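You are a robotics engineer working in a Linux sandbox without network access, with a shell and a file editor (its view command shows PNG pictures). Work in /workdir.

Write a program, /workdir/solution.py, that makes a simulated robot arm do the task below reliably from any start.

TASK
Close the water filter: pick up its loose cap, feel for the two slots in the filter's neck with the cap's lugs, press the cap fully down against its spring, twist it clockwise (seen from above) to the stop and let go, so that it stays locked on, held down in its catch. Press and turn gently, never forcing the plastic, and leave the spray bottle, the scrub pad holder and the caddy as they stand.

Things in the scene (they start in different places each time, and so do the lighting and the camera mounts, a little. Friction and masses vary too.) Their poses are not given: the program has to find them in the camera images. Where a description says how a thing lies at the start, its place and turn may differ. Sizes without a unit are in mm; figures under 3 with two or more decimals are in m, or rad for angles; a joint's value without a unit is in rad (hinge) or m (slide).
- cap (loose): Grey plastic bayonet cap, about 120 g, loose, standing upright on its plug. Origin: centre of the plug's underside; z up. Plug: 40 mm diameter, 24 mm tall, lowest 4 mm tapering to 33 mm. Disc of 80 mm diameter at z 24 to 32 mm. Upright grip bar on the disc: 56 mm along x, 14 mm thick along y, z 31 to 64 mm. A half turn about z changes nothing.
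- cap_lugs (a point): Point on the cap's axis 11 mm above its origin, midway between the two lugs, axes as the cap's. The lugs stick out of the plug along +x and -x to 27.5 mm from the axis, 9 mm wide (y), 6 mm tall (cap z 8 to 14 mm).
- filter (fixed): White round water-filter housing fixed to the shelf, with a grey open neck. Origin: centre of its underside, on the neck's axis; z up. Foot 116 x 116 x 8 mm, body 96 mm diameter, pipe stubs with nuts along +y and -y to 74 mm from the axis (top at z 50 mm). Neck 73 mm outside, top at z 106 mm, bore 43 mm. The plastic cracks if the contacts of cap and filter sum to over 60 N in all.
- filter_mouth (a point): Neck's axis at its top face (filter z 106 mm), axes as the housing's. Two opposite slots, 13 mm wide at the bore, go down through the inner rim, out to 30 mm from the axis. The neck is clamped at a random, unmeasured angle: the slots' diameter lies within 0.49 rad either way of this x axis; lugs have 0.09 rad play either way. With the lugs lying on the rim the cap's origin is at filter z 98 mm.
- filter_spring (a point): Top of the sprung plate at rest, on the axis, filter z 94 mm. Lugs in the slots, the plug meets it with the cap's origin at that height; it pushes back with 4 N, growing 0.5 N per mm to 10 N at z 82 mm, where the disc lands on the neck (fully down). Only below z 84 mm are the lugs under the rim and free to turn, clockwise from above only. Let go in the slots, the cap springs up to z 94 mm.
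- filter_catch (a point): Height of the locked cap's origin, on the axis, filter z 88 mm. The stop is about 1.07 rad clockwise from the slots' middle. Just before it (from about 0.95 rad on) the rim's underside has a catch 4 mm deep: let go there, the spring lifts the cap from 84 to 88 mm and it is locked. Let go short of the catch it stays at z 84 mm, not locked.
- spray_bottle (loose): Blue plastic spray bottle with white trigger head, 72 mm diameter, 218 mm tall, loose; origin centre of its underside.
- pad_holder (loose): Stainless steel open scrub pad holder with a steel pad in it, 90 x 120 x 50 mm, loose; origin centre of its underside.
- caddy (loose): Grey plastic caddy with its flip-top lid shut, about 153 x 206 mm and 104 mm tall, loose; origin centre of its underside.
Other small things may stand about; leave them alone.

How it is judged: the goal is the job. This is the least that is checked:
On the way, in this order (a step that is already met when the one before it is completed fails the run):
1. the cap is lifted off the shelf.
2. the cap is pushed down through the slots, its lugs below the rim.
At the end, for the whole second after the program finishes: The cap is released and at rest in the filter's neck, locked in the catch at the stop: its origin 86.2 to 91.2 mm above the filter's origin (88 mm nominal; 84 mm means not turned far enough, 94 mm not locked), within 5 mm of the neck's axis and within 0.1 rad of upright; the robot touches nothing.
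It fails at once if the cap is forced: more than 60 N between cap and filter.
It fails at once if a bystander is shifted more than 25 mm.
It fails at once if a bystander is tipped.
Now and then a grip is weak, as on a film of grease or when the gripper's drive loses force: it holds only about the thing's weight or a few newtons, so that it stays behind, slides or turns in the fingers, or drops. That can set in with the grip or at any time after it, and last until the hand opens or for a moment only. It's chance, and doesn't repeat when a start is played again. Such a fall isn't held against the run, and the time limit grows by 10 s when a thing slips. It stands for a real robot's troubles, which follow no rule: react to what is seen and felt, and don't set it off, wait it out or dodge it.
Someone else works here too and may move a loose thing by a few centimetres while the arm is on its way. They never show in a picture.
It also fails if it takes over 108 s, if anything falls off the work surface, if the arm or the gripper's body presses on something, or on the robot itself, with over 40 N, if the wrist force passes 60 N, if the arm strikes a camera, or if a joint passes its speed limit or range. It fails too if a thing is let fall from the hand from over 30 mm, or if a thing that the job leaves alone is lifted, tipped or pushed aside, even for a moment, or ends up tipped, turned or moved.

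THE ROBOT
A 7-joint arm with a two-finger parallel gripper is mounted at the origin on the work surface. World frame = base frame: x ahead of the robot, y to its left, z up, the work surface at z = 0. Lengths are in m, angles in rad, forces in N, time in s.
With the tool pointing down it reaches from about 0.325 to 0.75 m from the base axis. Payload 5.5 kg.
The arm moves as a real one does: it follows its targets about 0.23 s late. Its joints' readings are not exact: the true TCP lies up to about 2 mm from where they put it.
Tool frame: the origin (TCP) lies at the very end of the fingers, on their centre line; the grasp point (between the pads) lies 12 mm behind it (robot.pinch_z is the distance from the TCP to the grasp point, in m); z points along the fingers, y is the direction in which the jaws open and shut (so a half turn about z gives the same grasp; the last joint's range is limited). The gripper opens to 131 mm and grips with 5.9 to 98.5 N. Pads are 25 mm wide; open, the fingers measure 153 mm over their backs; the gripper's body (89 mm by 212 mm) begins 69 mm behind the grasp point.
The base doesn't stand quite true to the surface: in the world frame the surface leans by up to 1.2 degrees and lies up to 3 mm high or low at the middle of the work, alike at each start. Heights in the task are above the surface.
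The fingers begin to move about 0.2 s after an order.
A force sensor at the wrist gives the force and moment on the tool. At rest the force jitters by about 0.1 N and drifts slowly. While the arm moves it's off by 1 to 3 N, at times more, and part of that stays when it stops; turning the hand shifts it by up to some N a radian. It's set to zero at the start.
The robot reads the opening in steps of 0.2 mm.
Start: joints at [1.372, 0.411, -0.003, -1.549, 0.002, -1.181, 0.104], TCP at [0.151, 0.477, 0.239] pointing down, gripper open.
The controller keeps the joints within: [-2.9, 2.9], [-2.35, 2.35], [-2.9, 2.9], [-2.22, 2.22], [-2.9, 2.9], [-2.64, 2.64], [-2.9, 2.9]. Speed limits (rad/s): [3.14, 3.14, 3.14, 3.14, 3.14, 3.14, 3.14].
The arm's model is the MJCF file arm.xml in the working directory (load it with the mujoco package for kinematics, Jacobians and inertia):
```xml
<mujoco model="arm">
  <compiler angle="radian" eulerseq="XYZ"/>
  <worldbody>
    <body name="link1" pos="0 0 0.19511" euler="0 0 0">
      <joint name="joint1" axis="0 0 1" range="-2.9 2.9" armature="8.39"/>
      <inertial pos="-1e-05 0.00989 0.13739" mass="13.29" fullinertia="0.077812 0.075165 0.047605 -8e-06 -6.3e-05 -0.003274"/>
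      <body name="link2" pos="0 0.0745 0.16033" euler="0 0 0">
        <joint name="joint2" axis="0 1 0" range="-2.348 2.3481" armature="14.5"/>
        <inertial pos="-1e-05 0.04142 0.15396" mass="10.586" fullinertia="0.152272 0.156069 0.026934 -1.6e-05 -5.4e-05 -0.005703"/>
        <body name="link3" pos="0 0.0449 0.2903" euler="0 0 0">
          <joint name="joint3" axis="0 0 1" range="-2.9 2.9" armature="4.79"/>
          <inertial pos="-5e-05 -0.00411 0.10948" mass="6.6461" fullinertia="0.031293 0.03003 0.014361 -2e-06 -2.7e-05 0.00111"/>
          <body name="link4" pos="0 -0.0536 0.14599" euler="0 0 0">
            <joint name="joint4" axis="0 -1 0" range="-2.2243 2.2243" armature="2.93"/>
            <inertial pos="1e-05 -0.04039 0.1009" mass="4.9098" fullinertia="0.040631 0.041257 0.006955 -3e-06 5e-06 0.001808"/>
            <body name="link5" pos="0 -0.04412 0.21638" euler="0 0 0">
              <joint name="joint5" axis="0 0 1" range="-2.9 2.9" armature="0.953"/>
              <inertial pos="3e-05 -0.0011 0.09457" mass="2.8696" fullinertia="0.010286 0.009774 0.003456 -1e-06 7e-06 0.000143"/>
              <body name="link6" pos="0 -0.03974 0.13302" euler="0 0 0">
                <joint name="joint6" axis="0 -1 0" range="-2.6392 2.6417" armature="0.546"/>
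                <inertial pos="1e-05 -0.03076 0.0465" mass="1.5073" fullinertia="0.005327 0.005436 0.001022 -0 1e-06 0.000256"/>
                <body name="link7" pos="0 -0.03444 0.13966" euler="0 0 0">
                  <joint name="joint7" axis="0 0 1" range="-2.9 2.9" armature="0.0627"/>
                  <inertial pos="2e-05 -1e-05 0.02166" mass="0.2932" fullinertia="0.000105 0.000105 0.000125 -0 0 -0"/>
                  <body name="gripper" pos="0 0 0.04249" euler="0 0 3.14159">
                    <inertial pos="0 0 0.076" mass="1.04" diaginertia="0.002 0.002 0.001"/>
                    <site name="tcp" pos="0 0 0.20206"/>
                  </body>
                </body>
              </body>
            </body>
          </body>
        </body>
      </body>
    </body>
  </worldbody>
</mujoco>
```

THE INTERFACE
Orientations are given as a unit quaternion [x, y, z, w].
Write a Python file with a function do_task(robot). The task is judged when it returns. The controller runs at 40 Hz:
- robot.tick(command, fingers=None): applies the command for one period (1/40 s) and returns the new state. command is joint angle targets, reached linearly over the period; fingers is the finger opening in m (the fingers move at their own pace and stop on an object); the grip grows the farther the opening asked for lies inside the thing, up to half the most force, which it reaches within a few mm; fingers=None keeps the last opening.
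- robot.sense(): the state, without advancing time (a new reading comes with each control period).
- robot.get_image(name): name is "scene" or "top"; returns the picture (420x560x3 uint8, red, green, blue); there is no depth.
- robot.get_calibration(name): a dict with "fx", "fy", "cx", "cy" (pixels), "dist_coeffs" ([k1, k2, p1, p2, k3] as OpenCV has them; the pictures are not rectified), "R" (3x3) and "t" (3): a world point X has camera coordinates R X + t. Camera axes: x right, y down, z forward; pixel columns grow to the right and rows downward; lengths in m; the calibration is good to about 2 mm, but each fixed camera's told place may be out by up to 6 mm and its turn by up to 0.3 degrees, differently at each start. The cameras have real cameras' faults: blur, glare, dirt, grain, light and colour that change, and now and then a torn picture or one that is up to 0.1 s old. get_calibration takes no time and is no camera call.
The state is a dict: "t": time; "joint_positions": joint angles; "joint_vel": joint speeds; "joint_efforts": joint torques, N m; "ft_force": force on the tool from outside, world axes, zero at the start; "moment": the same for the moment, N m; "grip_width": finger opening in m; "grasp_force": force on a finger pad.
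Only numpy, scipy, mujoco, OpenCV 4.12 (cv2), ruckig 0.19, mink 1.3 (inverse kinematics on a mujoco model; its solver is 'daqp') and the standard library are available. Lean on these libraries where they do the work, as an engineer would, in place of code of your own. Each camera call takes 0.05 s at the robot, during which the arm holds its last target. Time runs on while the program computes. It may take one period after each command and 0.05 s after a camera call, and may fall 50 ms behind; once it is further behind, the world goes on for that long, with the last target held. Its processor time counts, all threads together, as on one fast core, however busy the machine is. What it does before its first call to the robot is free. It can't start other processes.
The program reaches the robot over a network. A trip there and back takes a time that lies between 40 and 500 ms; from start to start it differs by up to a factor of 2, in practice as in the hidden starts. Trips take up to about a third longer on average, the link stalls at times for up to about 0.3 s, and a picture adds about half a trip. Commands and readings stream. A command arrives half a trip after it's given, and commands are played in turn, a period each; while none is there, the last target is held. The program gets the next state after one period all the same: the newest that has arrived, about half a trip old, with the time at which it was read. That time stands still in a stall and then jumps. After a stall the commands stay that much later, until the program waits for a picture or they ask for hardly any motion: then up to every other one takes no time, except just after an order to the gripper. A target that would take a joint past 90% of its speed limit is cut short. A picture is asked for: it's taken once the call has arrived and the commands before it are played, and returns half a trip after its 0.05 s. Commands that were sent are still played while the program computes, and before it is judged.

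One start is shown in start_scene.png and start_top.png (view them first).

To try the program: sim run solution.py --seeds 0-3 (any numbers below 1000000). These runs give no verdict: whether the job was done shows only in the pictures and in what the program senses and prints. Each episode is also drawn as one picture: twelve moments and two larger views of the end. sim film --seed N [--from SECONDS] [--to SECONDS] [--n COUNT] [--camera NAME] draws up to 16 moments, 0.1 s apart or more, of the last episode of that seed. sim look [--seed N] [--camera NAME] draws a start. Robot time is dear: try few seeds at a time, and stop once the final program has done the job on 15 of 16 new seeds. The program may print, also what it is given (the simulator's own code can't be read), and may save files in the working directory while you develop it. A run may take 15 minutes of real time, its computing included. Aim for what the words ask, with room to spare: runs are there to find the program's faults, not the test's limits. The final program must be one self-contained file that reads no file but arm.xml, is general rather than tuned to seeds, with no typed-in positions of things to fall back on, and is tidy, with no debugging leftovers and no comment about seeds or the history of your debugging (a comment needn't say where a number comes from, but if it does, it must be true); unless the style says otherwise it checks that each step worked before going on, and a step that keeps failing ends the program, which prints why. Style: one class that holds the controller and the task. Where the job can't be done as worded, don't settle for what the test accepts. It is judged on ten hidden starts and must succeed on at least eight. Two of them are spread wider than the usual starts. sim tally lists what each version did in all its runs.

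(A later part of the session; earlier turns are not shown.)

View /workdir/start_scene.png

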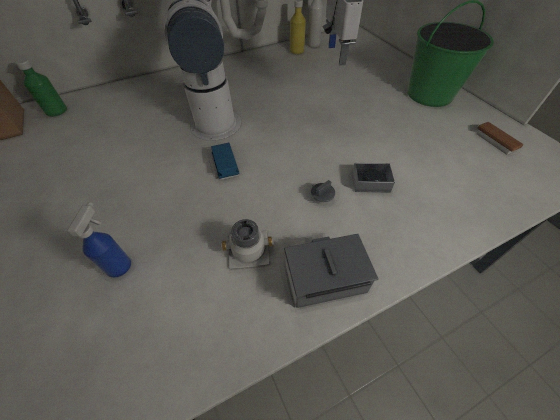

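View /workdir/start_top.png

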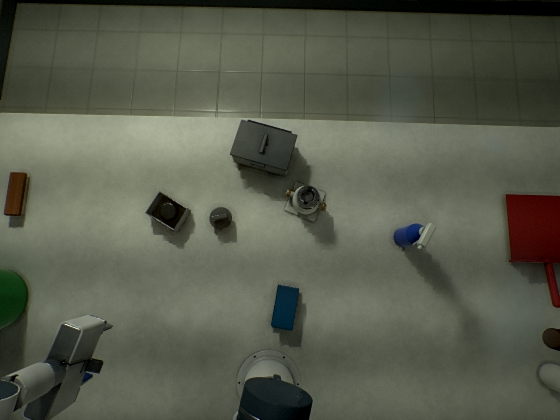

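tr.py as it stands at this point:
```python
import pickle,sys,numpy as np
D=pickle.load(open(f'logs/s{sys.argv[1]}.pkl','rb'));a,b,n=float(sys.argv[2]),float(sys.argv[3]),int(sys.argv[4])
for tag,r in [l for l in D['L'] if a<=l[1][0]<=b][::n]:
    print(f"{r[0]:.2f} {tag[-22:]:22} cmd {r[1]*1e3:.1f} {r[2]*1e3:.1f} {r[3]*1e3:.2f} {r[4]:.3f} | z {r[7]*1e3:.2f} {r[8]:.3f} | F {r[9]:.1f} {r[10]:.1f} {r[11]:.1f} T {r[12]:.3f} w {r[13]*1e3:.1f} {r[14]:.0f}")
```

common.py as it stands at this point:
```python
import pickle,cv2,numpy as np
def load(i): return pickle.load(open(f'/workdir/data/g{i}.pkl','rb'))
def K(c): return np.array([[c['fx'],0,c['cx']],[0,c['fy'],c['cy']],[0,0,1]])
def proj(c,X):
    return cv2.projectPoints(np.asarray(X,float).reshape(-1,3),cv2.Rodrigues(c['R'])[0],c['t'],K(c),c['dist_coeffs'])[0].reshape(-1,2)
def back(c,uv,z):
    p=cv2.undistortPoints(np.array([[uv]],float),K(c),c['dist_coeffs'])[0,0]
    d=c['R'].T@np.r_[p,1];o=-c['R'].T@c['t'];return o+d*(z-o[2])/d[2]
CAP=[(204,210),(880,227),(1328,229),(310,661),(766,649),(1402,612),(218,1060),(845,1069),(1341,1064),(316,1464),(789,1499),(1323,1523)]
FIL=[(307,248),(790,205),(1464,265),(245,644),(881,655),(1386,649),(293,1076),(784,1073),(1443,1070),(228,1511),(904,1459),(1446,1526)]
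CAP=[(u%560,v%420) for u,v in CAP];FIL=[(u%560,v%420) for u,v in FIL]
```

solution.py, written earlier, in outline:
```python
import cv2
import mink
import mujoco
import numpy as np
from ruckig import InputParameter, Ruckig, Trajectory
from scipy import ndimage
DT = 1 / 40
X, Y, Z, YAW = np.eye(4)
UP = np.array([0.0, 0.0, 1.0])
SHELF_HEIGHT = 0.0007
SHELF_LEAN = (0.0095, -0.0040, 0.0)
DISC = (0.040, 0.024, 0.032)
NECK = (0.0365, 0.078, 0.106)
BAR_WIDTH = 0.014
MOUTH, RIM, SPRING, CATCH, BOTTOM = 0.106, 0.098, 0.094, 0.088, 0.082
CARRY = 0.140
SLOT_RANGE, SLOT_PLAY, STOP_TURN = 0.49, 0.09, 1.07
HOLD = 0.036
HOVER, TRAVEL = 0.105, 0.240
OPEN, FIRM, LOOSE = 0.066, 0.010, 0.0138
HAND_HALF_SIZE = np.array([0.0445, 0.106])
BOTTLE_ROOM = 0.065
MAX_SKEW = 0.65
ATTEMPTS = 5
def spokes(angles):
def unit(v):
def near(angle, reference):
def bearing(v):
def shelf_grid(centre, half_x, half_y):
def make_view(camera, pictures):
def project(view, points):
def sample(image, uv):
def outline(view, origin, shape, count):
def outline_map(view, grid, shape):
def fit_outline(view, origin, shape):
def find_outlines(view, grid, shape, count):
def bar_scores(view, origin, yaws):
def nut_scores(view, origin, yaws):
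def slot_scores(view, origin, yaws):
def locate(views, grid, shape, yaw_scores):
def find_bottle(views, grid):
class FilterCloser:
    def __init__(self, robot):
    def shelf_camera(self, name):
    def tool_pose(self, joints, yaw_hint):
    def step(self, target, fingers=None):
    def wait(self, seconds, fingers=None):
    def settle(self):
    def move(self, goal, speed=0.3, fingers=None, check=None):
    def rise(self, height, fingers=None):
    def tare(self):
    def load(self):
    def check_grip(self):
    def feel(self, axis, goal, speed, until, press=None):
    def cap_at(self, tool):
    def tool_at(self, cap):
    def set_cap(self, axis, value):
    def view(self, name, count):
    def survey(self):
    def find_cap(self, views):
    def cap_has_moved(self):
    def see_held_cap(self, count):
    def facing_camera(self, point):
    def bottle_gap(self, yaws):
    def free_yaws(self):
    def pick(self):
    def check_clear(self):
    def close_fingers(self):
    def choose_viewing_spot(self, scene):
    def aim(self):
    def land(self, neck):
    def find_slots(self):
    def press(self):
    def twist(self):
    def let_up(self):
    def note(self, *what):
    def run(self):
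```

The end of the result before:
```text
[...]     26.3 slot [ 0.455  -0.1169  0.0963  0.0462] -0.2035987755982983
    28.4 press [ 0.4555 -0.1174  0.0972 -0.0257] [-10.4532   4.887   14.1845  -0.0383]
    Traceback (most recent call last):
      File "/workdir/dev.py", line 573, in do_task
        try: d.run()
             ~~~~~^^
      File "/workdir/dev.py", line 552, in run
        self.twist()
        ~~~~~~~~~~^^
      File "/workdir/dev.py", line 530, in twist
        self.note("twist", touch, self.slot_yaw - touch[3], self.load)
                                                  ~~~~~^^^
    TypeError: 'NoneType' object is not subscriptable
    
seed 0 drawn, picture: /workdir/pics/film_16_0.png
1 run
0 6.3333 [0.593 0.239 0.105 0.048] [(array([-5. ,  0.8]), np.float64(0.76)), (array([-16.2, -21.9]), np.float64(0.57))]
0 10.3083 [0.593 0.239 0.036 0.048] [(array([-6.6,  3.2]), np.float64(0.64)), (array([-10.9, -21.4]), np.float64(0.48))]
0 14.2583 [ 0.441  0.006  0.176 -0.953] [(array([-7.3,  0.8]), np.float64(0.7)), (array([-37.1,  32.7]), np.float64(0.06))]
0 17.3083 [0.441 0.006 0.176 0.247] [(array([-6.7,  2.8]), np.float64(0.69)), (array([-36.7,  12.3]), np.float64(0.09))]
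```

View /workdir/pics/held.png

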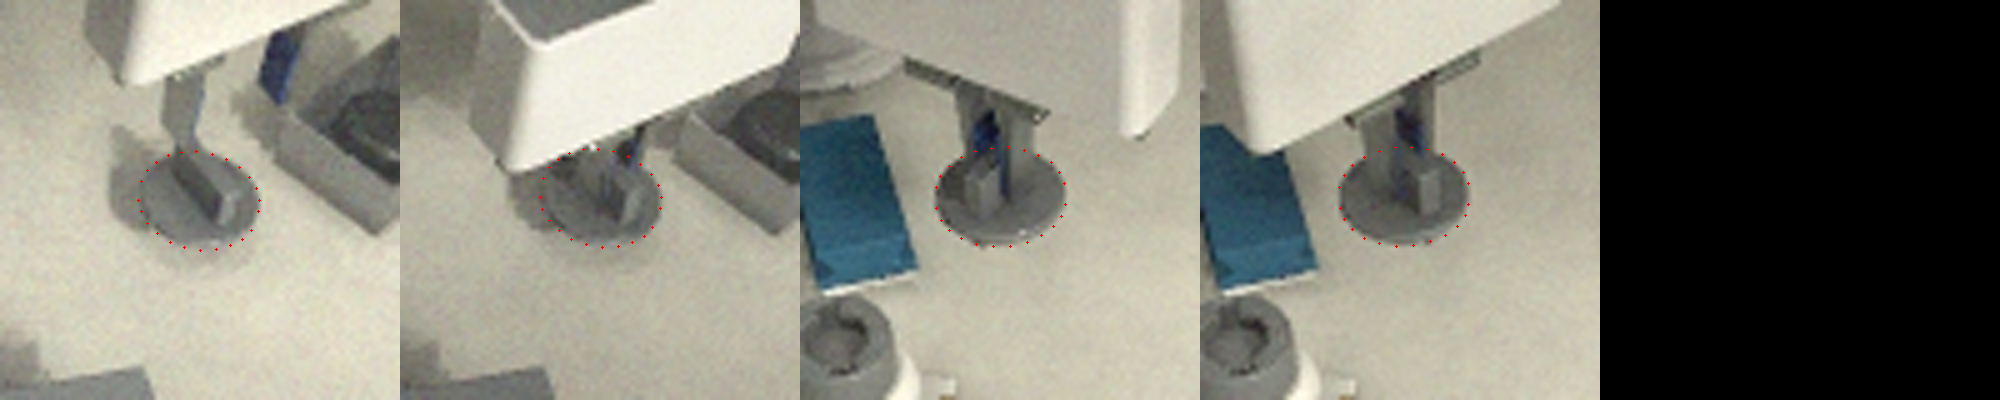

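```bash
cd /workdir; python tr.py 0 24.6 31 5; python - <<'E'
from common import load,back,CAP,FIL
from solution import *
import solution
class R:
    def __init__(s,d):s.d=d
    def get_calibration(s,n):return s.d['cal'][n]
    def sense(s):return dict(joint_positions=np.array([1.372,.411,0,-1.549,0,-1.181,.104]))
for z0 in(.074,.078,.082,.086):
  O=[]
  for i in range(12):
    d=load(i);c=FilterCloser(R(d));V=[make_view(c.cameras[n],d['img'][n]) for n in('scene','top')]
    a=locate(V,c.work_area,DISC,bar_scores);b=locate(V,c.work_area,(.0365,z0,.106),nut_scores)
    O.append(np.r_[((b[1][0]-b[1][1])-(a[1][0]-a[1][1]))[:2]*1e3,(b[1][0]-b[1][1])[:2]*1e3,b[0],a[0]])
    if z0==.078:print(i,find_bottle(V,c.work_area),a[0].round(2),b[0].round(2))
  print(z0,np.mean(O,0).round(2),np.std(O,0).round(2))
E
```

```text
24.61 land/feel              cmd 454.0 -117.5 139.06 0.046 | z 140.61 0.046 | F -0.2 0.2 0.4 T -0.001 w 13.8 49
24.74 land/feel              cmd 454.0 -117.5 138.75 0.046 | z 140.28 0.046 | F -0.8 0.1 0.2 T 0.003 w 13.8 49
24.86 land/feel              cmd 454.0 -117.5 138.44 0.046 | z 140.01 0.046 | F -0.3 0.3 0.3 T 0.007 w 13.8 49
24.97 land/feel              cmd 454.0 -117.5 138.13 0.046 | z 139.73 0.046 | F -0.6 0.3 0.2 T 0.009 w 13.8 49
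25.11 land/feel              cmd 454.0 -117.5 137.81 0.046 | z 139.38 0.046 | F -0.6 0.3 -0.0 T 0.002 w 13.8 49
25.21 land/feel              cmd 454.0 -117.5 137.50 0.046 | z 139.14 0.046 | F -0.7 0.4 0.6 T 0.006 w 13.8 49
25.34 land/feel              cmd 454.0 -117.5 137.19 0.046 | z 138.82 0.046 | F -1.4 0.8 1.6 T 0.010 w 13.8 49
25.48 land/wait              cmd 454.0 -117.5 138.38 0.046 | z 138.50 0.046 | F -1.8 1.5 3.4 T 0.007 w 13.8 49
25.60 land/wait              cmd 454.0 -117.5 138.38 0.046 | z 138.24 0.046 | F -2.6 1.9 5.1 T 0.009 w 13.8 49
25.74 land/wait              cmd 454.0 -117.5 138.38 0.046 | z 137.93 0.046 | F -3.9 3.2 8.1 T 0.015 w 13.8 49
25.78 land/wait              cmd 454.0 -117.5 138.38 0.046 | z 137.83 0.046 | F -4.0 3.5 8.5 T 0.021 w 13.8 49
25.94 land/wait              cmd 454.0 -117.5 138.38 0.046 | z 136.87 0.046 | F -3.7 3.0 4.7 T 0.015 w 13.8 49
26.12 land/wait              cmd 454.0 -117.5 138.38 0.046 | z 136.86 0.046 | F -3.4 2.7 0.9 T 0.017 w 13.8 49
26.23 land/wait              cmd 454.0 -117.5 138.38 0.046 | z 136.86 0.046 | F -3.3 2.7 0.9 T 0.015 w 13.8 49
26.36 find_slots/feel        cmd 454.0 -117.4 138.38 0.021 | z 136.84 0.046 | F -3.4 2.6 0.9 T 0.020 w 13.8 49
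26.48 find_slots/feel        cmd 453.9 -117.3 138.38 -0.016 | z 136.85 0.046 | F -3.4 2.6 0.9 T 0.018 w 13.8 49
26.62 press/feel             cmd 453.8 -117.2 138.23 -0.024 | z 136.89 0.046 | F -2.4 2.5 0.1 T 0.024 w 13.8 49
26.74 press/feel             cmd 453.8 -117.2 137.98 -0.024 | z 137.06 0.028 | F -2.6 3.2 -0.2 T 0.033 w 13.8 49
26.87 press/feel             cmd 453.7 -117.1 137.73 -0.024 | z 137.14 0.001 | F -3.4 3.6 0.2 T 0.042 w 13.8 49
26.92 press/feel             cmd 453.6 -117.0 137.48 -0.024 | z 137.14 -0.006 | F -2.7 3.9 -0.0 T 0.039 w 13.8 49
26.92 press/feel             cmd 453.6 -116.9 137.23 -0.024 | z 137.14 -0.006 | F -2.7 3.9 -0.0 T 0.039 w 13.8 49
27.23 press/feel             cmd 453.5 -116.8 136.98 -0.024 | z 137.79 -0.024 | F -3.3 3.7 -1.3 T 0.023 w 13.8 49
27.33 press/feel             cmd 453.4 -116.7 136.73 -0.024 | z 138.12 -0.024 | F -3.6 4.1 2.3 T 0.020 w 13.8 49
27.46 press/feel             cmd 453.3 -116.6 136.33 -0.024 | z 138.15 -0.025 | F -3.6 3.9 2.6 T 0.020 w 13.8 49
27.62 press/feel             cmd 453.2 -116.5 135.71 -0.024 | z 138.13 -0.025 | F -4.5 4.4 3.4 T 0.014 w 13.8 49
27.73 press/feel             cmd 453.1 -116.4 135.08 -0.024 | z 138.12 -0.025 | F -5.1 4.4 3.8 T 0.013 w 13.8 49
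27.86 press/feel             cmd 453.0 -116.3 134.46 -0.024 | z 138.10 -0.025 | F -6.0 3.8 4.1 T -0.004 w 13.8 49
27.98 press/feel             cmd 452.9 -116.2 133.83 -0.024 | z 138.07 -0.025 | F -7.0 3.8 4.8 T -0.014 w 13.8 49
28.12 press/feel             cmd 452.7 -116.1 133.21 -0.024 | z 138.04 -0.026 | F -8.5 4.1 6.1 T -0.026 w 13.8 49
28.21 press/feel             cmd 452.4 -116.0 132.58 -0.024 | z 137.97 -0.026 | F -9.2 4.5 8.5 T -0.029 w 13.8 49
28.37 press/feel             cmd 452.2 -115.9 131.96 -0.024 | z 137.80 -0.026 | F -10.2 4.7 13.2 T -0.036 w 13.8 49
28.42 press/wait             cmd 452.2 -115.9 137.97 -0.024 | z 137.75 -0.026 | F -10.8 5.1 15.3 T -0.039 w 13.8 49
28.42 press/wait             cmd 452.2 -115.9 137.97 -0.024 | z 137.75 -0.026 | F -10.8 5.1 15.3 T -0.039 w 13.8 49
28.73 press/wait             cmd 452.2 -115.9 137.97 -0.024 | z 136.23 -0.025 | F -7.9 5.1 2.8 T 0.023 w 13.8 49
28.87 press/wait             cmd 452.2 -115.9 137.97 -0.024 | z 135.87 -0.025 | F -7.9 5.1 2.7 T 0.029 w 13.8 49
28.99 twist/feel             cmd 452.0 -115.8 137.97 -0.033 | z 135.85 -0.025 | F -7.3 4.7 2.4 T 0.028 w 13.8 49
29.07 twist/feel             cmd 451.9 -115.6 137.97 -0.048 | z 135.96 -0.025 | F -3.9 3.4 -0.9 T 0.027 w 13.8 49
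29.23 twist/feel             cmd 451.8 -115.6 137.97 -0.063 | z 137.32 -0.025 | F -1.7 1.0 -0.3 T 0.012 w 13.8 49
29.34 twist/feel             cmd 451.8 -115.6 137.97 -0.078 | z 137.80 -0.030 | F -0.6 0.3 0.3 T 0.003 w 13.8 49
29.48 twist/feel             cmd 451.8 -115.5 137.97 -0.093 | z 138.14 -0.042 | F -0.3 0.3 -0.1 T -0.000 w 13.8 49
29.62 twist/feel             cmd 451.8 -115.5 137.97 -0.108 | z 138.23 -0.054 | F -0.9 0.5 -0.2 T 0.002 w 13.8 49
29.74 twist/feel             cmd 451.8 -115.5 137.97 -0.123 | z 138.26 -0.068 | F -0.1 0.4 -0.2 T -0.007 w 13.8 49
29.87 twist/feel             cmd 451.8 -115.4 137.97 -0.138 | z 138.28 -0.082 | F -0.4 0.4 0.0 T 0.003 w 13.8 49
29.98 twist/feel             cmd 451.8 -115.4 137.97 -0.153 | z 138.30 -0.095 | F -0.3 0.6 -0.0 T 0.005 w 13.8 49
30.09 twist/feel             cmd 451.9 -115.4 137.97 -0.168 | z 138.30 -0.109 | F -0.2 -0.1 0.2 T 0.001 w 13.8 49
30.15 twist/feel             cmd 451.9 -115.4 137.97 -0.183 | z 138.31 -0.116 | F -0.5 0.1 0.5 T 0.005 w 13.8 49
30.33 twist/feel             cmd 451.9 -115.3 137.97 -0.198 | z 138.31 -0.138 | F -0.2 0.1 0.2 T -0.005 w 13.8 49
30.49 twist/feel             cmd 451.9 -115.3 137.97 -0.213 | z 138.33 -0.153 | F 0.1 0.2 0.1 T -0.006 w 13.8 49
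30.62 twist/feel             cmd 451.9 -115.3 137.97 -0.233 | z 138.31 -0.163 | F -0.1 -0.1 0.1 T -0.005 w 13.8 49
30.72 twist/feel             cmd 451.9 -115.2 137.97 -0.276 | z 138.31 -0.172 | F -0.5 0.3 0.2 T -0.004 w 13.8 49
30.84 twist/feel             cmd 451.9 -115.1 137.97 -0.320 | z 138.31 -0.186 | F -0.2 0.2 0.5 T 0.001 w 13.8 49
30.98 twist/feel             cmd 451.9 -115.0 137.97 -0.364 | z 138.33 -0.201 | F -0.6 -0.0 0.6 T -0.001 w 13.8 49
0.074 [ 3.66 -0.79  3.82 -0.94  1.64  1.24] [1.84 2.76 6.96 5.11 0.16 0.09]
0 [ 0.66656566 -0.4390404   0.        ] 1.19 1.7
1 [ 0.59026316 -0.43513158  0.        ] 1.24 1.39
2 [ 0.6105102  -0.42615646  0.        ] 1.27 1.73
3 [ 0.56380342 -0.36564103  0.        ] 1.22 1.56
4 [ 0.67042105 -0.39884211  0.        ] 1.31 1.75
5 [ 0.62177215 -0.43253165  0.        ] 0.99 1.75
6 [ 0.518125   -0.41045833  0.        ] 1.24 1.76
7 [ 0.5127381  -0.42349206  0.        ] 1.35 1.72
8 [ 0.48907895 -0.38144737  0.        ] 1.27 1.7
9 [ 0.54272358 -0.44963415  0.        ] 1.21 1.28
10 [ 0.59929104 -0.4380597   0.        ] 1.26 1.7
11 [ 0.52025 -0.363    0.     ] 1.28 1.37
0.078 [ 5.13 -1.2   5.29 -1.35  1.62  1.24] [2.   2.82 6.73 5.15 0.17 0.09]
0.082 [ 7.67 -2.14  7.83 -2.29  1.57  1.24] [2.33 2.92 5.79 5.21 0.16 0.09]
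0.086 [10.83 -3.01 10.99 -3.16  1.5   1.24] [2.34 3.54 6.52 5.71 0.17 0.09]
```

```bash
cd /workdir; cat base.py - > e3.py <<'E'
def do_task(robot):
    a=Arm(robot);Q=[]
    st=a.step
    def step(p,f=None):
        st(p,f);Q.append(np.r_[a.ik.q,a.state['joint_positions'],a.state['joint_efforts']])
    a.step=step
    x,y=.5,.08;z=.00071+.00396*x+.00952*y
    a.move([x,y,.24,0],fingers=0.);a.move([x,y,z+.006,0]);a.wait(1.2)
    def ramp(d,T):
        p=a.target.copy();n=max(1,int(T/DT))
        for i in range(n):a.step(p+np.array(d)*1e-3*(i+1)/n)
    a.tag='free'
    for d in([0,0,.5,0],[0,0,-.5,0],[0,0,1.5,0],[0,0,-1.5,0],[1,0,0,0],[0,1,0,20]): ramp(d,0);a.wait(1.2)
    ramp([0,0,2,0],2);ramp([0,0,-6.5,0],3);a.tag='contact'
    ramp([0,0,-2.5,0],2);a.wait(1.5);ramp([0,0,.5,0],0);a.wait(1.2);ramp([0,0,3,0],3);ramp([0,0,-3.5,0],3);a.wait(1);ramp([0,0,1,0],0);a.wait(1.5);ramp([0,0,3,0],0);a.wait(1.2)
    pickle.dump((a.log,Q),open('/workdir/e3.pkl','wb'))
E
sim run e3.py --seeds 0; python - <<'E'
import pickle,numpy as np
np.set_printoptions(precision=2,suppress=True,linewidth=200)
L,Q=pickle.load(open('e3.pkl','rb'));I=[i for i,l in enumerate(L) if l[0]];r0=L[I[0]-1][1];q0=Q[I[0]-1]
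for i in I[::7]:
    t,r=L[i];q=Q[i];print(t,f'{r[0]:.2f}',((r[1:5]-r0[1:5])*1e3),((r[5:9]-r0[1:5])*1e3),(r[9:12]-r0[9:12]).round(1),((q[:7]-q[7:14])*1e3)[[1,3,5]],(q[14:]-q0[14:])[[1,3,5]])
E
```

```text
seed 0: ran (32.55 s)
  peaks (forces smoothed over 0.04 s; joint_speed as a share of its limit): {'wrist_N': 13.18, 'joint_speed': 0.29}
seed 0 drawn, picture: /workdir/pics/film_17_0.png
1 run
free 4.41 [0.  0.  0.5 0. ] [ 0.03  0.64 -0.07  1.03] [0.1 0.2 0. ] [-0.85  0.1  -1.04] [ 0.01  0.02 -0.02]
free 4.60 [0.  0.  0.5 0. ] [ 0.05  0.65 -0.08  1.06] [0.1 0.1 0. ] [-0.89  0.08 -1.06] [ 0.04  0.03 -0.02]
free 4.78 [0.  0.  0.5 0. ] [ 0.02  0.64 -0.1   1.04] [-0.1  0.1 -0.1] [-0.91  0.11 -1.06] [-4.81  0.22 -0.68]
free 4.95 [0.  0.  0.5 0. ] [-0.    0.64 -0.1   1.03] [0.  0.1 0. ] [-0.92  0.11 -1.03] [-9.1   0.45 -1.47]
free 5.12 [0.  0.  0.5 0. ] [ 0.01  0.63 -0.11  1.02] [-0.2  0.   0. ] [-0.92  0.11 -1.07] [-13.52   0.64  -2.26]
free 5.29 [0.  0.  0.5 0. ] [ 0.08 -0.08  0.03  0.14] [ 0.1 -0.3  0.3] [-0.92  0.08 -1.07] [-17.72   0.86  -2.98]
free 5.48 [0.  0.  0.5 0. ] [ 0.06 -0.07  0.03  0.14] [ 0.  -0.2  0.2] [-0.93  0.09 -1.05] [-22.51   1.06  -3.75]
free 5.66 [0. 0. 0. 0.] [ 0.05 -0.09  0.04  0.15] [ 0.1 -0.2  0.1] [ 0.04 -0.02  0.02] [-26.99   1.31  -4.5 ]
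free 5.83 [0. 0. 0. 0.] [-0.24 -0.13  0.02  0.2 ] [-0.1 -0.  -0.1] [0.03 0.01 0.75] [-31.32   1.52  -4.28]
free 6.01 [0. 0. 0. 0.] [-0.21 -0.12  0.04  0.2 ] [-0.1  0.   0.1] [ 0.04 -0.03  0.74] [-29.83   1.44  -3.73]
free 6.18 [0. 0. 0. 0.] [-0.22 -0.12  0.03  0.22] [-0.  -0.   0.1] [ 0.02 -0.02  0.75] [-29.68   1.33  -3.1 ]
free 6.35 [0. 0. 0. 0.] [-0.2  -0.14  0.05  0.16] [0.1 0.1 0.1] [ 0.05 -0.03  0.74] [-29.62   1.28  -2.56]
free 6.52 [0. 0. 0. 0.] [-0.22 -0.12  0.03  0.19] [ 0.1 -0.   0. ] [ 0.03 -0.01  0.73] [-29.52   1.29  -2.14]
free 6.71 [0. 0. 0. 0.] [-0.23 -0.13  0.03  0.17] [-0.1  0.1 -0.1] [ 0.02 -0.02  0.75] [-29.54   1.19  -1.56]
free 6.88 [0.  0.  1.5 0. ] [-0.21 -0.12  0.03  0.21] [-0.   0.1 -0. ] [-2.8   0.37 -2.49] [-29.52   1.17  -1.1 ]
free 7.05 [0.  0.  1.5 0. ] [-0.22 -0.13  0.03  0.22] [ 0.1 -0.   0.1] [-2.79  0.37 -2.46] [-29.51   1.14  -0.55]
free 7.23 [0.  0.  1.5 0. ] [-0.23 -0.12  0.02  0.19] [0.1 0.1 0. ] [-2.79  0.39 -2.48] [-46.67   1.98  -2.41]
free 7.40 [0.  0.  1.5 0. ] [-0.23 -0.12  0.02  0.2 ] [ 0. -0.  0.] [-2.81  0.37 -2.47] [-59.6    2.68  -4.35]
free 7.58 [0.  0.  1.5 0. ] [-0.18 -0.08  0.83  0.25] [ 0.4  0.4 -0. ] [-1.19  0.37 -1.13] [-54.44   3.46  -4.35]
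free 7.71 [0.  0.  1.5 0. ] [-0.14 -0.11  1.22  0.15] [0.3 0.4 0. ] [-0.42  0.39 -0.59] [-54.8    4.06  -4.36]
free 7.92 [0.  0.  1.5 0. ] [-0.15 -0.11  1.39  0.22] [0.4 0.6 0. ] [-0.1   0.37 -0.23] [-55.26   4.95  -4.34]
free 8.10 [0. 0. 0. 0.] [-0.19 -0.12  1.42  0.18] [0.6 0.5 0.1] [2.79 0.01 3.1 ] [-55.28   5.73  -4.32]
free 8.28 [0. 0. 0. 0.] [-0.19 -0.12  1.42  0.19] [ 0.4  0.3 -0.1] [ 2.8  -0.02  3.16] [-51.16   6.3   -4.04]
free 8.46 [0. 0. 0. 0.] [-0.2  -0.15  1.43  0.19] [0.5 0.4 0. ] [2.81 0.   3.17] [-34.73   6.12  -1.38]
free 8.61 [0. 0. 0. 0.] [-0.14 -0.12  1.42  0.17] [ 0.3 -0.  -0.1] [2.8  0.01 2.97] [-23.18   6.12   0.14]
free 8.81 [0. 0. 0. 0.] [0.58 0.08 1.42 0.16] [0.3 0.1 0.1] [2.8  0.01 1.02] [-7.87  6.11 -0.08]
free 8.97 [0. 0. 0. 0.] [ 0.7   0.27  1.39 -0.32] [ 0.1 -0.2  0.3] [2.8  0.03 0.48] [ 4.63  6.13 -0.08]
free 9.14 [0. 0. 0. 0.] [ 0.24  0.14  0.57 -0.35] [ 0.  -0.1  0.2] [1.16 0.02 0.25] [-0.87  6.01  0.06]
free 9.33 [1. 0. 0. 0.] [-0.01  0.08  0.14 -0.35] [ 0.1 -0.1  0.4] [ 1.67  3.32 -1.74] [-0.15  6.01  0.24]
free 9.45 [1. 0. 0. 0.] [-0.08  0.09  0.06 -0.27] [ 0.  -0.1  0.2] [ 1.51  3.32 -1.69] [0.01 6.04 0.3 ]
free 9.66 [1. 0. 0. 0.] [-0.41 -0.03 -0.46 -0.35] [-0.  -0.4  0.4] [ 0.51  3.33 -1.72] [-0.52 14.8  -1.24]
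free 9.86 [1. 0. 0. 0.] [ 0.53 -0.11 -0.33 -0.94] [-0.1 -0.3  0.4] [ 0.08  1.75 -1.76] [-0.11 15.89 -2.75]
free 10.03 [1. 0. 0. 0.] [ 1.19  0.08 -0.13 -0.98] [-0.  -0.2  0.2] [ 0.04  0.68 -1.73] [ 0.1  16.25 -4.  ]
free 10.21 [1. 0. 0. 0.] [ 1.22  0.1  -0.04 -0.93] [-0.2 -0.2  0.3] [ 0.06  0.25 -1.05] [ 0.12 16.2  -4.26]
free 10.36 [1. 0. 0. 0.] [ 1.09  0.05 -0.02 -0.93] [ 0.1 -0.5  0.4] [ 0.04  0.14 -0.53] [ 0.13 16.31 -4.33]
free 10.54 [ 1.  1.  0. 20.] [ 1.05  0.05 -0.   -0.85] [ 0.2 -0.3  0.4] [ 0.27  0.58 -0.56] [ 0.18 16.31 -4.35]
free 10.72 [ 1.  1.  0. 20.] [1.   0.03 0.   2.26] [ 0.  -0.3  0.9] [ 0.26  0.54 -0.37] [ 0.88 16.43 -4.34]
free 10.89 [ 1.  1.  0. 20.] [ 1.19  0.1   0.11 12.6 ] [-0.  -0.1  0.7] [ 0.3   0.13 -0.14] [ 2.26 16.29 -4.34]
free 11.08 [ 1.  1.  0. 20.] [ 1.2   0.07  0.12 16.54] [-0.  -0.1  0. ] [ 0.28  0.04 -0.02] [ 3.71 16.35 -4.31]
free 11.23 [ 1.  1.  0. 20.] [ 1.19  0.06  0.1  17.36] [-0.1  0.2  0.1] [0.24 0.02 0.01] [ 2.23 16.35 -4.34]
free 11.43 [ 1.  1.  0. 20.] [ 0.98  0.59 -0.21 18.73] [-0.  -0.1 -0.2] [-0.43 -0.11 -0.04] [-1.25 16.22 -4.35]
free 11.60 [ 1.  1.  0. 20.] [ 0.88  0.95 -0.22 19.49] [-0.2  0.2  0. ] [-0.43 -0.07 -0.02] [-3.38 16.21 -4.34]
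free 11.78 [ 1.    1.    0.17 20.  ] [ 0.83  1.05 -0.24 19.76] [0.2 0.1 0. ] [-0.78  0.02 -0.39] [-5.69 16.21 -4.32]
free 11.96 [ 1.    1.    0.35 20.  ] [ 0.83  1.04 -0.24 19.72] [ 0.2  0.1 -0. ] [-1.12  0.06 -0.78] [-8.45 16.21 -4.42]
free 12.13 [ 1.    1.    0.52 20.  ] [ 0.83  1.05 -0.23 19.74] [ 0.   0.1 -0.1] [-1.41  0.11 -1.14] [-13.2   16.34  -4.71]
free 12.29 [ 1.   1.   0.7 20. ] [ 0.61  0.99 -0.24 19.7 ] [-0.1  0.2 -0.1] [-1.77  0.13 -0.86] [-18.38  16.49  -4.37]
free 12.47 [ 1.    1.    0.88 20.  ] [ 0.5   0.95 -0.23 19.7 ] [-0.1  0.4  0. ] [-2.08  0.18 -0.94] [-25.94  16.69  -4.35]
free 12.65 [ 1.    1.    1.05 20.  ] [ 0.34  0.93 -0.23 19.74] [0.1 0.3 0.1] [-2.4   0.24 -0.92] [-35.62  16.99  -4.38]
free 12.81 [ 1.    1.    1.23 20.  ] [ 0.23  0.89 -0.23 19.71] [ 0.3  0.6 -0. ] [-2.74  0.27 -0.97] [-45.1   17.33  -4.33]
free 13.01 [ 1.   1.   1.4 20. ] [ 0.25  0.9  -0.18 19.73] [ 0.4 -0.1  0.2] [-3.09  0.02 -0.89] [-59.39  16.3   -4.27]
free 13.15 [ 1.    1.    1.57 20.  ] [ 0.75  1.02  0.52 19.74] [ 0.5 -0.   0.1] [-2.16 -0.25 -0.96] [-55.23  16.15  -4.32]
free 13.35 [ 1.    1.    1.75 20.  ] [ 1.05  1.11  1.22 19.72] [-0.1 -0.2  0.2] [-1.08 -0.16 -0.92] [-55.19  15.65  -4.29]
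free 13.53 [ 1.    1.    1.92 20.  ] [ 1.07  1.1   1.49 19.69] [-0.3  0.2  0. ] [-0.87 -0.11 -0.91] [-55.49  15.28  -4.35]
free 13.71 [ 1.    1.    1.78 20.  ] [ 1.05  1.11  1.66 19.74] [-0.3 -0.2  0.1] [-0.27 -0.14 -0.27] [-55.51  15.07  -4.34]
free 13.88 [ 1.   1.   1.4 20. ] [ 1.04  1.1   1.86 19.73] [-0.2 -0.1 -0.1] [ 0.82 -0.26  0.97] [-55.25  14.94  -4.3 ]
free 14.03 [ 1.    1.    1.02 20.  ] [ 1.04  1.09  1.89 19.67] [-0.3  0.   0.1] [ 1.61 -0.34  1.81] [-53.91  14.69  -4.18]
free 14.23 [ 1.    1.    0.65 20.  ] [ 1.1   0.96  1.93 20.23] [-0.3  0.   0.3] [ 2.33 -0.44  2.66] [-47.24  14.07  -3.13]
free 14.41 [ 1.    1.    0.27 20.  ] [ 1.1   0.97  1.93 20.28] [-0.4  0.1  0.2] [ 3.05 -0.52  3.45] [-37.49  13.34  -1.57]
free 14.57 [ 1.    1.   -0.11 20.  ] [ 1.12  0.98  1.93 20.27] [-0.4 -0.1  0.3] [ 3.76 -0.63  4.25] [-25.04  12.47   0.31]
free 14.75 [ 1.    1.   -0.49 20.  ] [ 1.9   1.17  1.93 20.25] [-0.2 -0.   0. ] [ 4.47 -0.71  2.94] [-8.82 11.36 -0.03]
free 14.93 [ 1.    1.   -0.87 20.  ] [ 2.37  1.29  1.86 20.27] [ 0.2 -0.2  0.1] [ 5.01 -0.86  2.41] [ 3.05 10.13 -0.03]
free 15.11 [ 1.    1.   -1.25 20.  ] [ 1.78  1.15  0.38 20.28] [-0.2  0.2  0.4] [ 2.81 -0.96  2.18] [-0.59  8.45 -0.08]
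free 15.28 [ 1.    1.   -1.63 20.  ] [ 1.6   1.1  -0.36 20.27] [-0.1 -0.2  0.3] [ 2.07 -1.01  2.09] [-0.35  6.82 -0.05]
free 15.44 [ 1.    1.   -2.01 20.  ] [ 1.63  1.1  -0.77 20.27] [-0.2 -0.2  0.3] [ 1.96 -1.13  2.14] [ 0.04  5.13 -0.01]
free 15.61 [ 1.    1.   -2.39 20.  ] [ 1.65  1.14 -1.19 20.28] [-0.1 -0.3  0.1] [ 1.86 -1.22  2.12] [-0.2   3.07 -0.03]
free 15.81 [ 1.    1.   -2.77 20.  ] [ 1.75  1.14 -1.59 20.3 ] [ 0.1 -0.2  0.1] [ 1.76 -1.32  1.98] [-0.13  0.58 -0.03]
free 15.97 [ 1.    1.   -3.15 20.  ] [ 1.78  1.14 -1.98 20.27] [0.1 0.5 0.1] [ 1.72 -1.36  1.92] [-0.18 -0.53 -0.07]
free 16.15 [ 1.    1.   -3.53 20.  ] [ 1.17  1.   -2.57 20.31] [0.  0.1 0. ] [ 1.7  -0.44  1.94] [-0.24  0.05 -0.04]
free 16.33 [ 1.   1.  -3.9 20. ] [ 1.11  0.97 -2.97 20.29] [-0.2  0.1  0.4] [ 1.69 -0.33  1.9 ] [-0.28 -0.03 -0.04]
free 16.51 [ 1.    1.   -4.28 20.  ] [ 1.06  0.98 -3.36 20.29] [0.  0.3 0.1] [ 1.71 -0.26  1.92] [-0.29 -0.11 -0.06]
contact 16.68 [ 1.    1.   -4.59 20.  ] [ 1.05  0.96 -3.73 20.26] [-0.2  0.3  0. ] [ 1.6  -0.23  1.83] [-0.33 -0.11 -0.04]
contact 16.82 [ 1.    1.   -4.81 20.  ] [ 1.05  0.95 -4.   20.28] [0.1 0.3 0. ] [ 1.52 -0.18  1.67] [-0.24 -0.15 -0.08]
contact 17.03 [ 1.    1.   -5.03 20.  ] [ 1.02  0.93 -4.46 20.23] [ 0.1 -0.1  0.3] [ 1.06 -0.12  1.23] [-0.48 -0.09 -0.03]
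contact 17.20 [ 1.    1.   -5.25 20.  ] [ 1.03  0.97 -4.69 20.34] [ 0.2 -0.1  0.2] [ 1.04 -0.12  1.17] [-0.39 -0.13 -0.04]
contact 17.37 [ 1.    1.   -5.47 20.  ] [ 1.08  0.97 -4.9  20.3 ] [ 0.1 -0.1  0.1] [ 1.05 -0.17  1.14] [-0.41 -0.15 -0.03]
contact 17.54 [ 1.    1.   -5.69 20.  ] [ 1.04  0.95 -5.12 20.3 ] [ 0.  -0.3  0.1] [ 1.05 -0.13  1.18] [-0.44 -0.19 -0.03]
contact 17.73 [ 1.    1.   -5.91 20.  ] [ 1.04  0.98 -5.37 20.32] [-0.2 -0.1 -0.3] [ 1.   -0.12  1.09] [-0.43 -0.21 -0.04]
contact 17.91 [ 1.    1.   -6.12 20.  ] [ 1.02  0.96 -5.6  20.32] [-0.2  0.  -0.2] [ 0.98 -0.09  1.1 ] [-0.47 -0.16 -0.02]
contact 18.03 [ 1.    1.   -6.34 20.  ] [ 1.04  0.97 -5.74 20.28] [-0.  -0.1  0.1] [ 1.12 -0.14  1.26] [-0.48 -0.2  -0.05]
contact 18.25 [ 1.    1.   -6.56 20.  ] [ 1.04  0.96 -6.01 20.3 ] [-0.2 -0.2  0. ] [ 1.03 -0.12  1.14] [-0.53 -0.18 -0.02]
contact 18.38 [ 1.    1.   -6.78 20.  ] [ 1.03  0.94 -6.16 20.28] [-0.1 -0.1  0.2] [ 1.17 -0.12  1.3 ] [-0.46 -0.21 -0.02]
contact 18.56 [ 1.  1. -7. 20.] [ 1.03  0.96 -6.23 20.31] [-1.1  0.   4. ] [ 1.41 -0.21  1.67] [ 1.09 -0.43  0.28]
contact 18.77 [ 1.  1. -7. 20.] [ 1.05  0.93 -6.27 20.2 ] [-2.5  1.7  7.9] [ 1.25 -0.31  1.57] [ 2.85 -0.76  0.62]
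contact 18.94 [ 1.  1. -7. 20.] [ 1.05  0.94 -6.28 20.21] [-3.1  2.1 11.2] [ 1.2  -0.35  1.56] [ 3.99 -0.84  0.93]
contact 19.13 [ 1.  1. -7. 20.] [ 1.06  0.91 -6.29 20.19] [-3.4  2.3 12.2] [ 1.17 -0.36  1.53] [ 4.47 -0.89  1.02]
contact 19.31 [ 1.  1. -7. 20.] [ 1.04  0.92 -6.31 20.25] [-3.5  2.3 12.4] [ 1.14 -0.35  1.56] [ 4.57 -0.89  1.06]
contact 19.46 [ 1.  1. -7. 20.] [ 1.06  0.95 -6.29 20.23] [-3.6  2.3 12.5] [ 1.17 -0.37  1.54] [ 4.58 -0.85  1.05]
contact 19.62 [ 1.  1. -7. 20.] [ 1.06  0.94 -6.28 20.25] [-3.5  2.4 12.4] [ 1.19 -0.37  1.56] [ 4.57 -0.89  1.07]
contact 19.81 [ 1.  1. -7. 20.] [ 1.04  0.93 -6.31 20.16] [-3.4  2.4 12.4] [ 1.12 -0.39  1.58] [ 4.6  -0.9   1.05]
contact 20.01 [ 1.  1. -7. 20.] [ 1.07  0.93 -6.28 20.19] [-3.7  2.4 12.4] [ 1.17 -0.39  1.55] [ 4.58 -0.9   1.05]
contact 20.16 [ 1.   1.  -6.5 20. ] [ 1.06  0.92 -6.3  20.18] [-3.4  2.4 12.4] [ 0.19 -0.29  0.51] [ 4.6  -0.88  1.04]
contact 20.36 [ 1.   1.  -6.5 20. ] [ 1.07  0.92 -6.29 20.25] [-3.6  2.5 12.5] [ 0.2  -0.29  0.5 ] [ 4.31 -0.95  0.98]
contact 20.52 [ 1.   1.  -6.5 20. ] [ 1.07  0.93 -6.3  20.21] [-3.5  2.3 12.5] [ 0.2  -0.28  0.47] [-0.37 -0.7   0.38]
contact 20.71 [ 1.   1.  -6.5 20. ] [ 1.06  0.93 -6.29 20.22] [-3.5  2.4 12.4] [ 0.2  -0.28  0.49] [-1.62 -0.66  0.08]
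contact 20.86 [ 1.   1.  -6.5 20. ] [ 1.06  0.93 -6.3  20.22] [-3.5  2.2 12.5] [ 0.2  -0.28  0.49] [-1.88 -0.63  0.05]
contact 21.06 [ 1.   1.  -6.5 20. ] [ 1.06  0.95 -6.29 20.2 ] [-3.5  2.2 12.5] [ 0.21 -0.28  0.49] [-1.88 -0.63 -0.04]
contact 21.23 [ 1.   1.  -6.5 20. ] [ 1.08  0.92 -6.28 20.2 ] [-3.4  2.4 12.5] [ 0.22 -0.28  0.47] [-1.94 -0.59 -0.03]
contact 21.38 [ 1.   1.  -6.4 20. ] [ 1.07  0.93 -6.29 20.24] [-3.5  2.3 12.6] [ 0.01 -0.27  0.27] [-1.95 -0.6   0.01]
contact 21.57 [ 1.    1.   -6.23 20.  ] [ 1.06  0.94 -6.29 20.19] [-3.4  2.4 12.5] [-0.31 -0.21 -0.1 ] [-2.02 -0.59 -0.02]
contact 21.74 [ 1.    1.   -6.05 20.  ] [ 1.04  0.95 -6.31 20.24] [-3.6  2.2 12.5] [-0.66 -0.16 -0.45] [-3.27 -0.54 -0.12]
contact 21.93 [ 1.    1.   -5.88 20.  ] [ 1.05  0.93 -6.3  20.23] [-3.6  2.4 12.4] [-0.99 -0.13 -0.83] [-5.45 -0.46 -0.48]
contact 22.09 [ 1.   1.  -5.7 20. ] [ 1.05  0.91 -6.3  20.22] [-3.5  2.4 12.5] [-1.31 -0.08 -1.19] [-7.57 -0.39 -0.81]
contact 22.15 [ 1.    1.   -5.53 20.  ] [ 1.07  0.94 -6.29 20.23] [-3.7  2.5 12.4] [-1.64 -0.07 -1.58] [-8.34 -0.36 -0.89]
contact 22.46 [ 1.    1.   -5.35 20.  ] [ 1.07  0.96 -6.28 20.25] [-3.5  2.5 12.4] [-1.95 -0.04 -1.92] [-11.56  -0.19  -1.47]
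contact 22.63 [ 1.    1.   -5.18 20.  ] [ 1.07  0.92 -6.3  20.19] [-3.5  2.4 12.4] [-2.31  0.01 -2.32] [-13.73  -0.11  -1.77]
contact 22.81 [ 1.  1. -5. 20.] [ 1.07  0.91 -6.3  20.18] [-3.7  2.3 12.5] [-2.65  0.04 -2.69] [-16.69   0.03  -2.2 ]
contact 22.98 [ 1.    1.   -4.83 20.  ] [ 1.06  0.91 -6.3  20.22] [-3.5  2.4 12.4] [-2.98  0.08 -3.03] [-19.1    0.14  -2.6 ]
contact 23.16 [ 1.    1.   -4.65 20.  ] [ 1.09  0.94 -6.29 20.22] [-3.6  2.4 12.6] [-3.3   0.09 -3.43] [-21.55   0.2   -3.01]
contact 23.33 [ 1.    1.   -4.48 20.  ] [ 1.07  0.93 -6.28 20.19] [-3.5  2.4 12.5] [-3.61  0.16 -3.78] [-23.79   0.37  -3.38]
contact 23.51 [ 1.   1.  -4.3 20. ] [ 1.06  0.95 -6.29 20.21] [-3.4  2.4 12.5] [-3.94  0.21 -4.14] [-25.99   0.45  -3.67]
contact 23.68 [ 1.    1.   -4.12 20.  ] [ 1.06  0.92 -6.28 20.18] [-2.7  2.4 11.6] [-4.31  0.15 -4.34] [-28.31   0.58  -3.65]
contact 23.82 [ 1.    1.   -3.95 20.  ] [ 1.06  0.94 -6.27 20.25] [-2.2  2.4 11.2] [-4.64  0.14 -4.63] [-30.06   0.64  -3.75]
contact 24.01 [ 1.    1.   -3.78 20.  ] [ 1.05  0.93 -6.28 20.2 ] [-2.1  2.3 10.6] [-5.    0.12 -4.9 ] [-32.39   0.74  -3.91]
contact 24.06 [ 1.   1.  -3.6 20. ] [ 1.05  0.92 -6.29 20.24] [-1.7  2.3 10.3] [-5.35  0.15 -5.26] [-32.97   0.8   -3.98]
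contact 24.38 [ 1.    1.   -3.59 20.  ] [ 1.05  0.93 -6.27 20.23] [-1.   2.4  9.5] [-5.38  0.05 -5.12] [-36.42   0.97  -4.24]
contact 24.50 [ 1.    1.   -3.79 20.  ] [ 1.05  0.92 -6.26 20.26] [-0.9  2.3  9.4] [-4.98 -0.   -4.66] [-37.12   1.02  -4.28]
contact 24.73 [ 1.  1. -4. 20.] [ 1.03  0.92 -6.27 20.22] [-0.6  2.4  8.9] [-4.62 -0.08 -4.12] [-39.07   1.14  -4.43]
contact 24.90 [ 1.   1.  -4.2 20. ] [ 1.06  0.93 -6.26 20.26] [-0.4  2.4  8.9] [-4.23 -0.18 -3.69] [-37.12   1.03  -4.17]
contact 25.07 [ 1.   1.  -4.4 20. ] [ 1.02  0.93 -6.27 20.28] [-0.5  2.3  9. ] [-3.85 -0.17 -3.25] [-34.7    0.93  -3.81]
contact 25.23 [ 1.    1.   -4.61 20.  ] [ 1.05  0.92 -6.26 20.23] [-0.4  2.4  8.9] [-3.46 -0.26 -2.81] [-32.47   0.84  -3.49]
contact 25.43 [ 1.    1.   -4.81 20.  ] [ 1.04  0.91 -6.26 20.26] [-0.5  2.5  9. ] [-3.07 -0.28 -2.39] [-29.33   0.65  -2.99]
contact 25.59 [ 1.    1.   -5.02 20.  ] [ 1.02  0.92 -6.27 20.25] [-0.4  2.5  9.1] [-2.69 -0.3  -1.96] [-27.17   0.56  -2.64]
contact 25.74 [ 1.    1.   -5.22 20.  ] [ 1.04  0.94 -6.25 20.31] [-0.3  2.5  9. ] [-2.28 -0.37 -1.52] [-24.69   0.44  -2.27]
contact 25.78 [ 1.    1.   -5.43 20.  ] [ 1.05  0.94 -6.27 20.26] [-0.4  2.6  9. ] [-1.92 -0.44 -1.1 ] [-24.03   0.4   -2.15]
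contact 26.13 [ 1.    1.   -5.63 20.  ] [ 1.05  0.93 -6.26 20.23] [-0.6  2.4  8.8] [-1.53 -0.48 -0.69] [-20.05   0.22  -1.45]
contact 26.31 [ 1.    1.   -5.83 20.  ] [ 1.05  0.93 -6.26 20.28] [-0.4  2.3  8.8] [-1.13 -0.52 -0.23] [-16.74   0.09  -1.04]
contact 26.47 [ 1.    1.   -6.04 20.  ] [ 1.04  0.93 -6.28 20.23] [-0.4  2.4  9. ] [-0.78 -0.57  0.19] [-13.78  -0.04  -0.54]
contact 26.63 [ 1.    1.   -6.24 20.  ] [ 1.03  0.93 -6.27 20.26] [-0.5  2.5  8.8] [-0.37 -0.58  0.63] [-11.09  -0.15  -0.11]
contact 26.83 [ 1.    1.   -6.45 20.  ] [ 1.04  0.97 -6.28 20.26] [-1.1  2.4  9.6] [ 0.03 -0.55  0.88] [-8.05 -0.4   0.01]
contact 26.92 [ 1.    1.   -6.65 20.  ] [ 1.05  0.92 -6.26 20.23] [-1.3  2.3  9.7] [ 0.45 -0.58  1.32] [-6.83 -0.36  0.18]
contact 27.18 [ 1.    1.   -6.85 20.  ] [ 1.06  0.94 -6.28 20.25] [-1.9  2.3 10.6] [ 0.82 -0.57  1.6 ] [-3.32 -0.56  0.44]
contact 27.32 [ 1.  1. -7. 20.] [ 1.06  0.92 -6.28 20.21] [-2.   2.4 11. ] [ 1.1  -0.56  1.84] [-2.33 -0.59  0.53]
contact 27.50 [ 1.  1. -7. 20.] [ 1.05  0.92 -6.3  20.2 ] [-2.6  2.4 11.5] [ 1.09 -0.49  1.73] [ 1.5  -0.76  0.75]
contact 27.69 [ 1.  1. -7. 20.] [ 1.05  0.94 -6.3  20.21] [-3.2  2.3 12.1] [ 1.14 -0.39  1.58] [ 3.98 -0.89  0.92]
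contact 27.88 [ 1.  1. -7. 20.] [ 1.05  0.93 -6.31 20.22] [-3.5  2.3 12.4] [ 1.13 -0.38  1.56] [ 4.45 -0.88  1.04]
contact 28.06 [ 1.  1. -7. 20.] [ 1.08  0.94 -6.29 20.21] [-3.4  2.3 12.5] [ 1.16 -0.39  1.51] [ 4.61 -0.88  1.  ]
contact 28.20 [ 1.  1. -7. 20.] [ 1.05  0.92 -6.29 20.2 ] [-3.6  2.3 12.3] [ 1.16 -0.36  1.55] [ 4.61 -0.88  1.02]
contact 28.41 [ 1.  1. -6. 20.] [ 1.06  0.94 -6.31 20.19] [-3.5  2.3 12.5] [-0.78 -0.18 -0.58] [ 4.59 -0.84  1.03]
contact 28.42 [ 1.  1. -6. 20.] [ 1.05  0.92 -6.3  20.17] [-3.7  2.4 12.6] [-0.76 -0.17 -0.55] [ 4.62 -0.89  1.06]
contact 28.75 [ 1.  1. -6. 20.] [ 1.06  0.91 -6.29 20.17] [-3.6  2.3 12.4] [-0.74 -0.15 -0.58] [-6.07 -0.45 -0.39]
contact 28.91 [ 1.  1. -6. 20.] [ 1.04  0.94 -6.3  20.21] [-3.6  2.4 12.5] [-0.75 -0.16 -0.54] [-7.86 -0.37 -0.88]
contact 29.06 [ 1.  1. -6. 20.] [ 1.06  0.93 -6.3  20.2 ] [-3.6  2.5 12.6] [-0.75 -0.18 -0.56] [-8.28 -0.34 -0.95]
contact 29.27 [ 1.  1. -6. 20.] [ 1.08  0.93 -6.29 20.19] [-3.5  2.2 12.5] [-0.73 -0.18 -0.58] [-8.46 -0.33 -1.03]
contact 29.45 [ 1.  1. -6. 20.] [ 1.06  0.93 -6.29 20.19] [-3.7  2.4 12.5] [-0.73 -0.15 -0.58] [-8.46 -0.29 -1.02]
contact 29.63 [ 1.  1. -6. 20.] [ 1.05  0.93 -6.3  20.17] [-3.6  2.2 12.4] [-0.74 -0.17 -0.55] [-8.45 -0.32 -1.06]
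contact 29.81 [ 1.  1. -6. 20.] [ 1.06  0.93 -6.29 20.21] [-3.5  2.4 12.6] [-0.73 -0.17 -0.56] [-8.44 -0.32 -1.02]
contact 29.97 [ 1.  1. -3. 20.] [ 1.06  0.94 -6.29 20.21] [-3.4  2.5 12.5] [-6.41  0.51 -6.91] [-8.45 -0.34 -1.06]
contact 30.15 [ 1.  1. -3. 20.] [ 1.06  0.93 -6.3  20.17] [-3.6  2.2 12.5] [-6.43  0.49 -6.91] [-25.88   0.34  -2.73]
contact 30.32 [ 1.  1. -3. 20.] [ 1.05  0.94 -6.27 20.26] [-0.8  2.4  9.2] [-6.49  0.16 -6.3 ] [-42.23   1.16  -4.33]
contact 30.51 [ 1.  1. -3. 20.] [ 1.03  0.94 -6.26 20.29] [0.6 2.5 7.5] [-6.54 -0.03 -5.96] [-46.51   1.47  -4.85]
contact 30.66 [ 1.  1. -3. 20.] [ 1.02  0.92 -6.25 20.23] [1.2 2.3 7.4] [-6.53 -0.04 -5.91] [-47.24   1.49  -4.95]
contact 30.83 [ 1.  1. -3. 20.] [ 1.03  0.92 -6.24 20.29] [1.2 2.5 7.2] [-6.53 -0.07 -5.88] [-47.5    1.53  -4.99]
contact 31.03 [ 1.  1. -3. 20.] [ 1.03  0.94 -6.25 20.31] [1.  2.5 7.3] [-6.55 -0.09 -5.86] [-47.54   1.53  -5.04]
```

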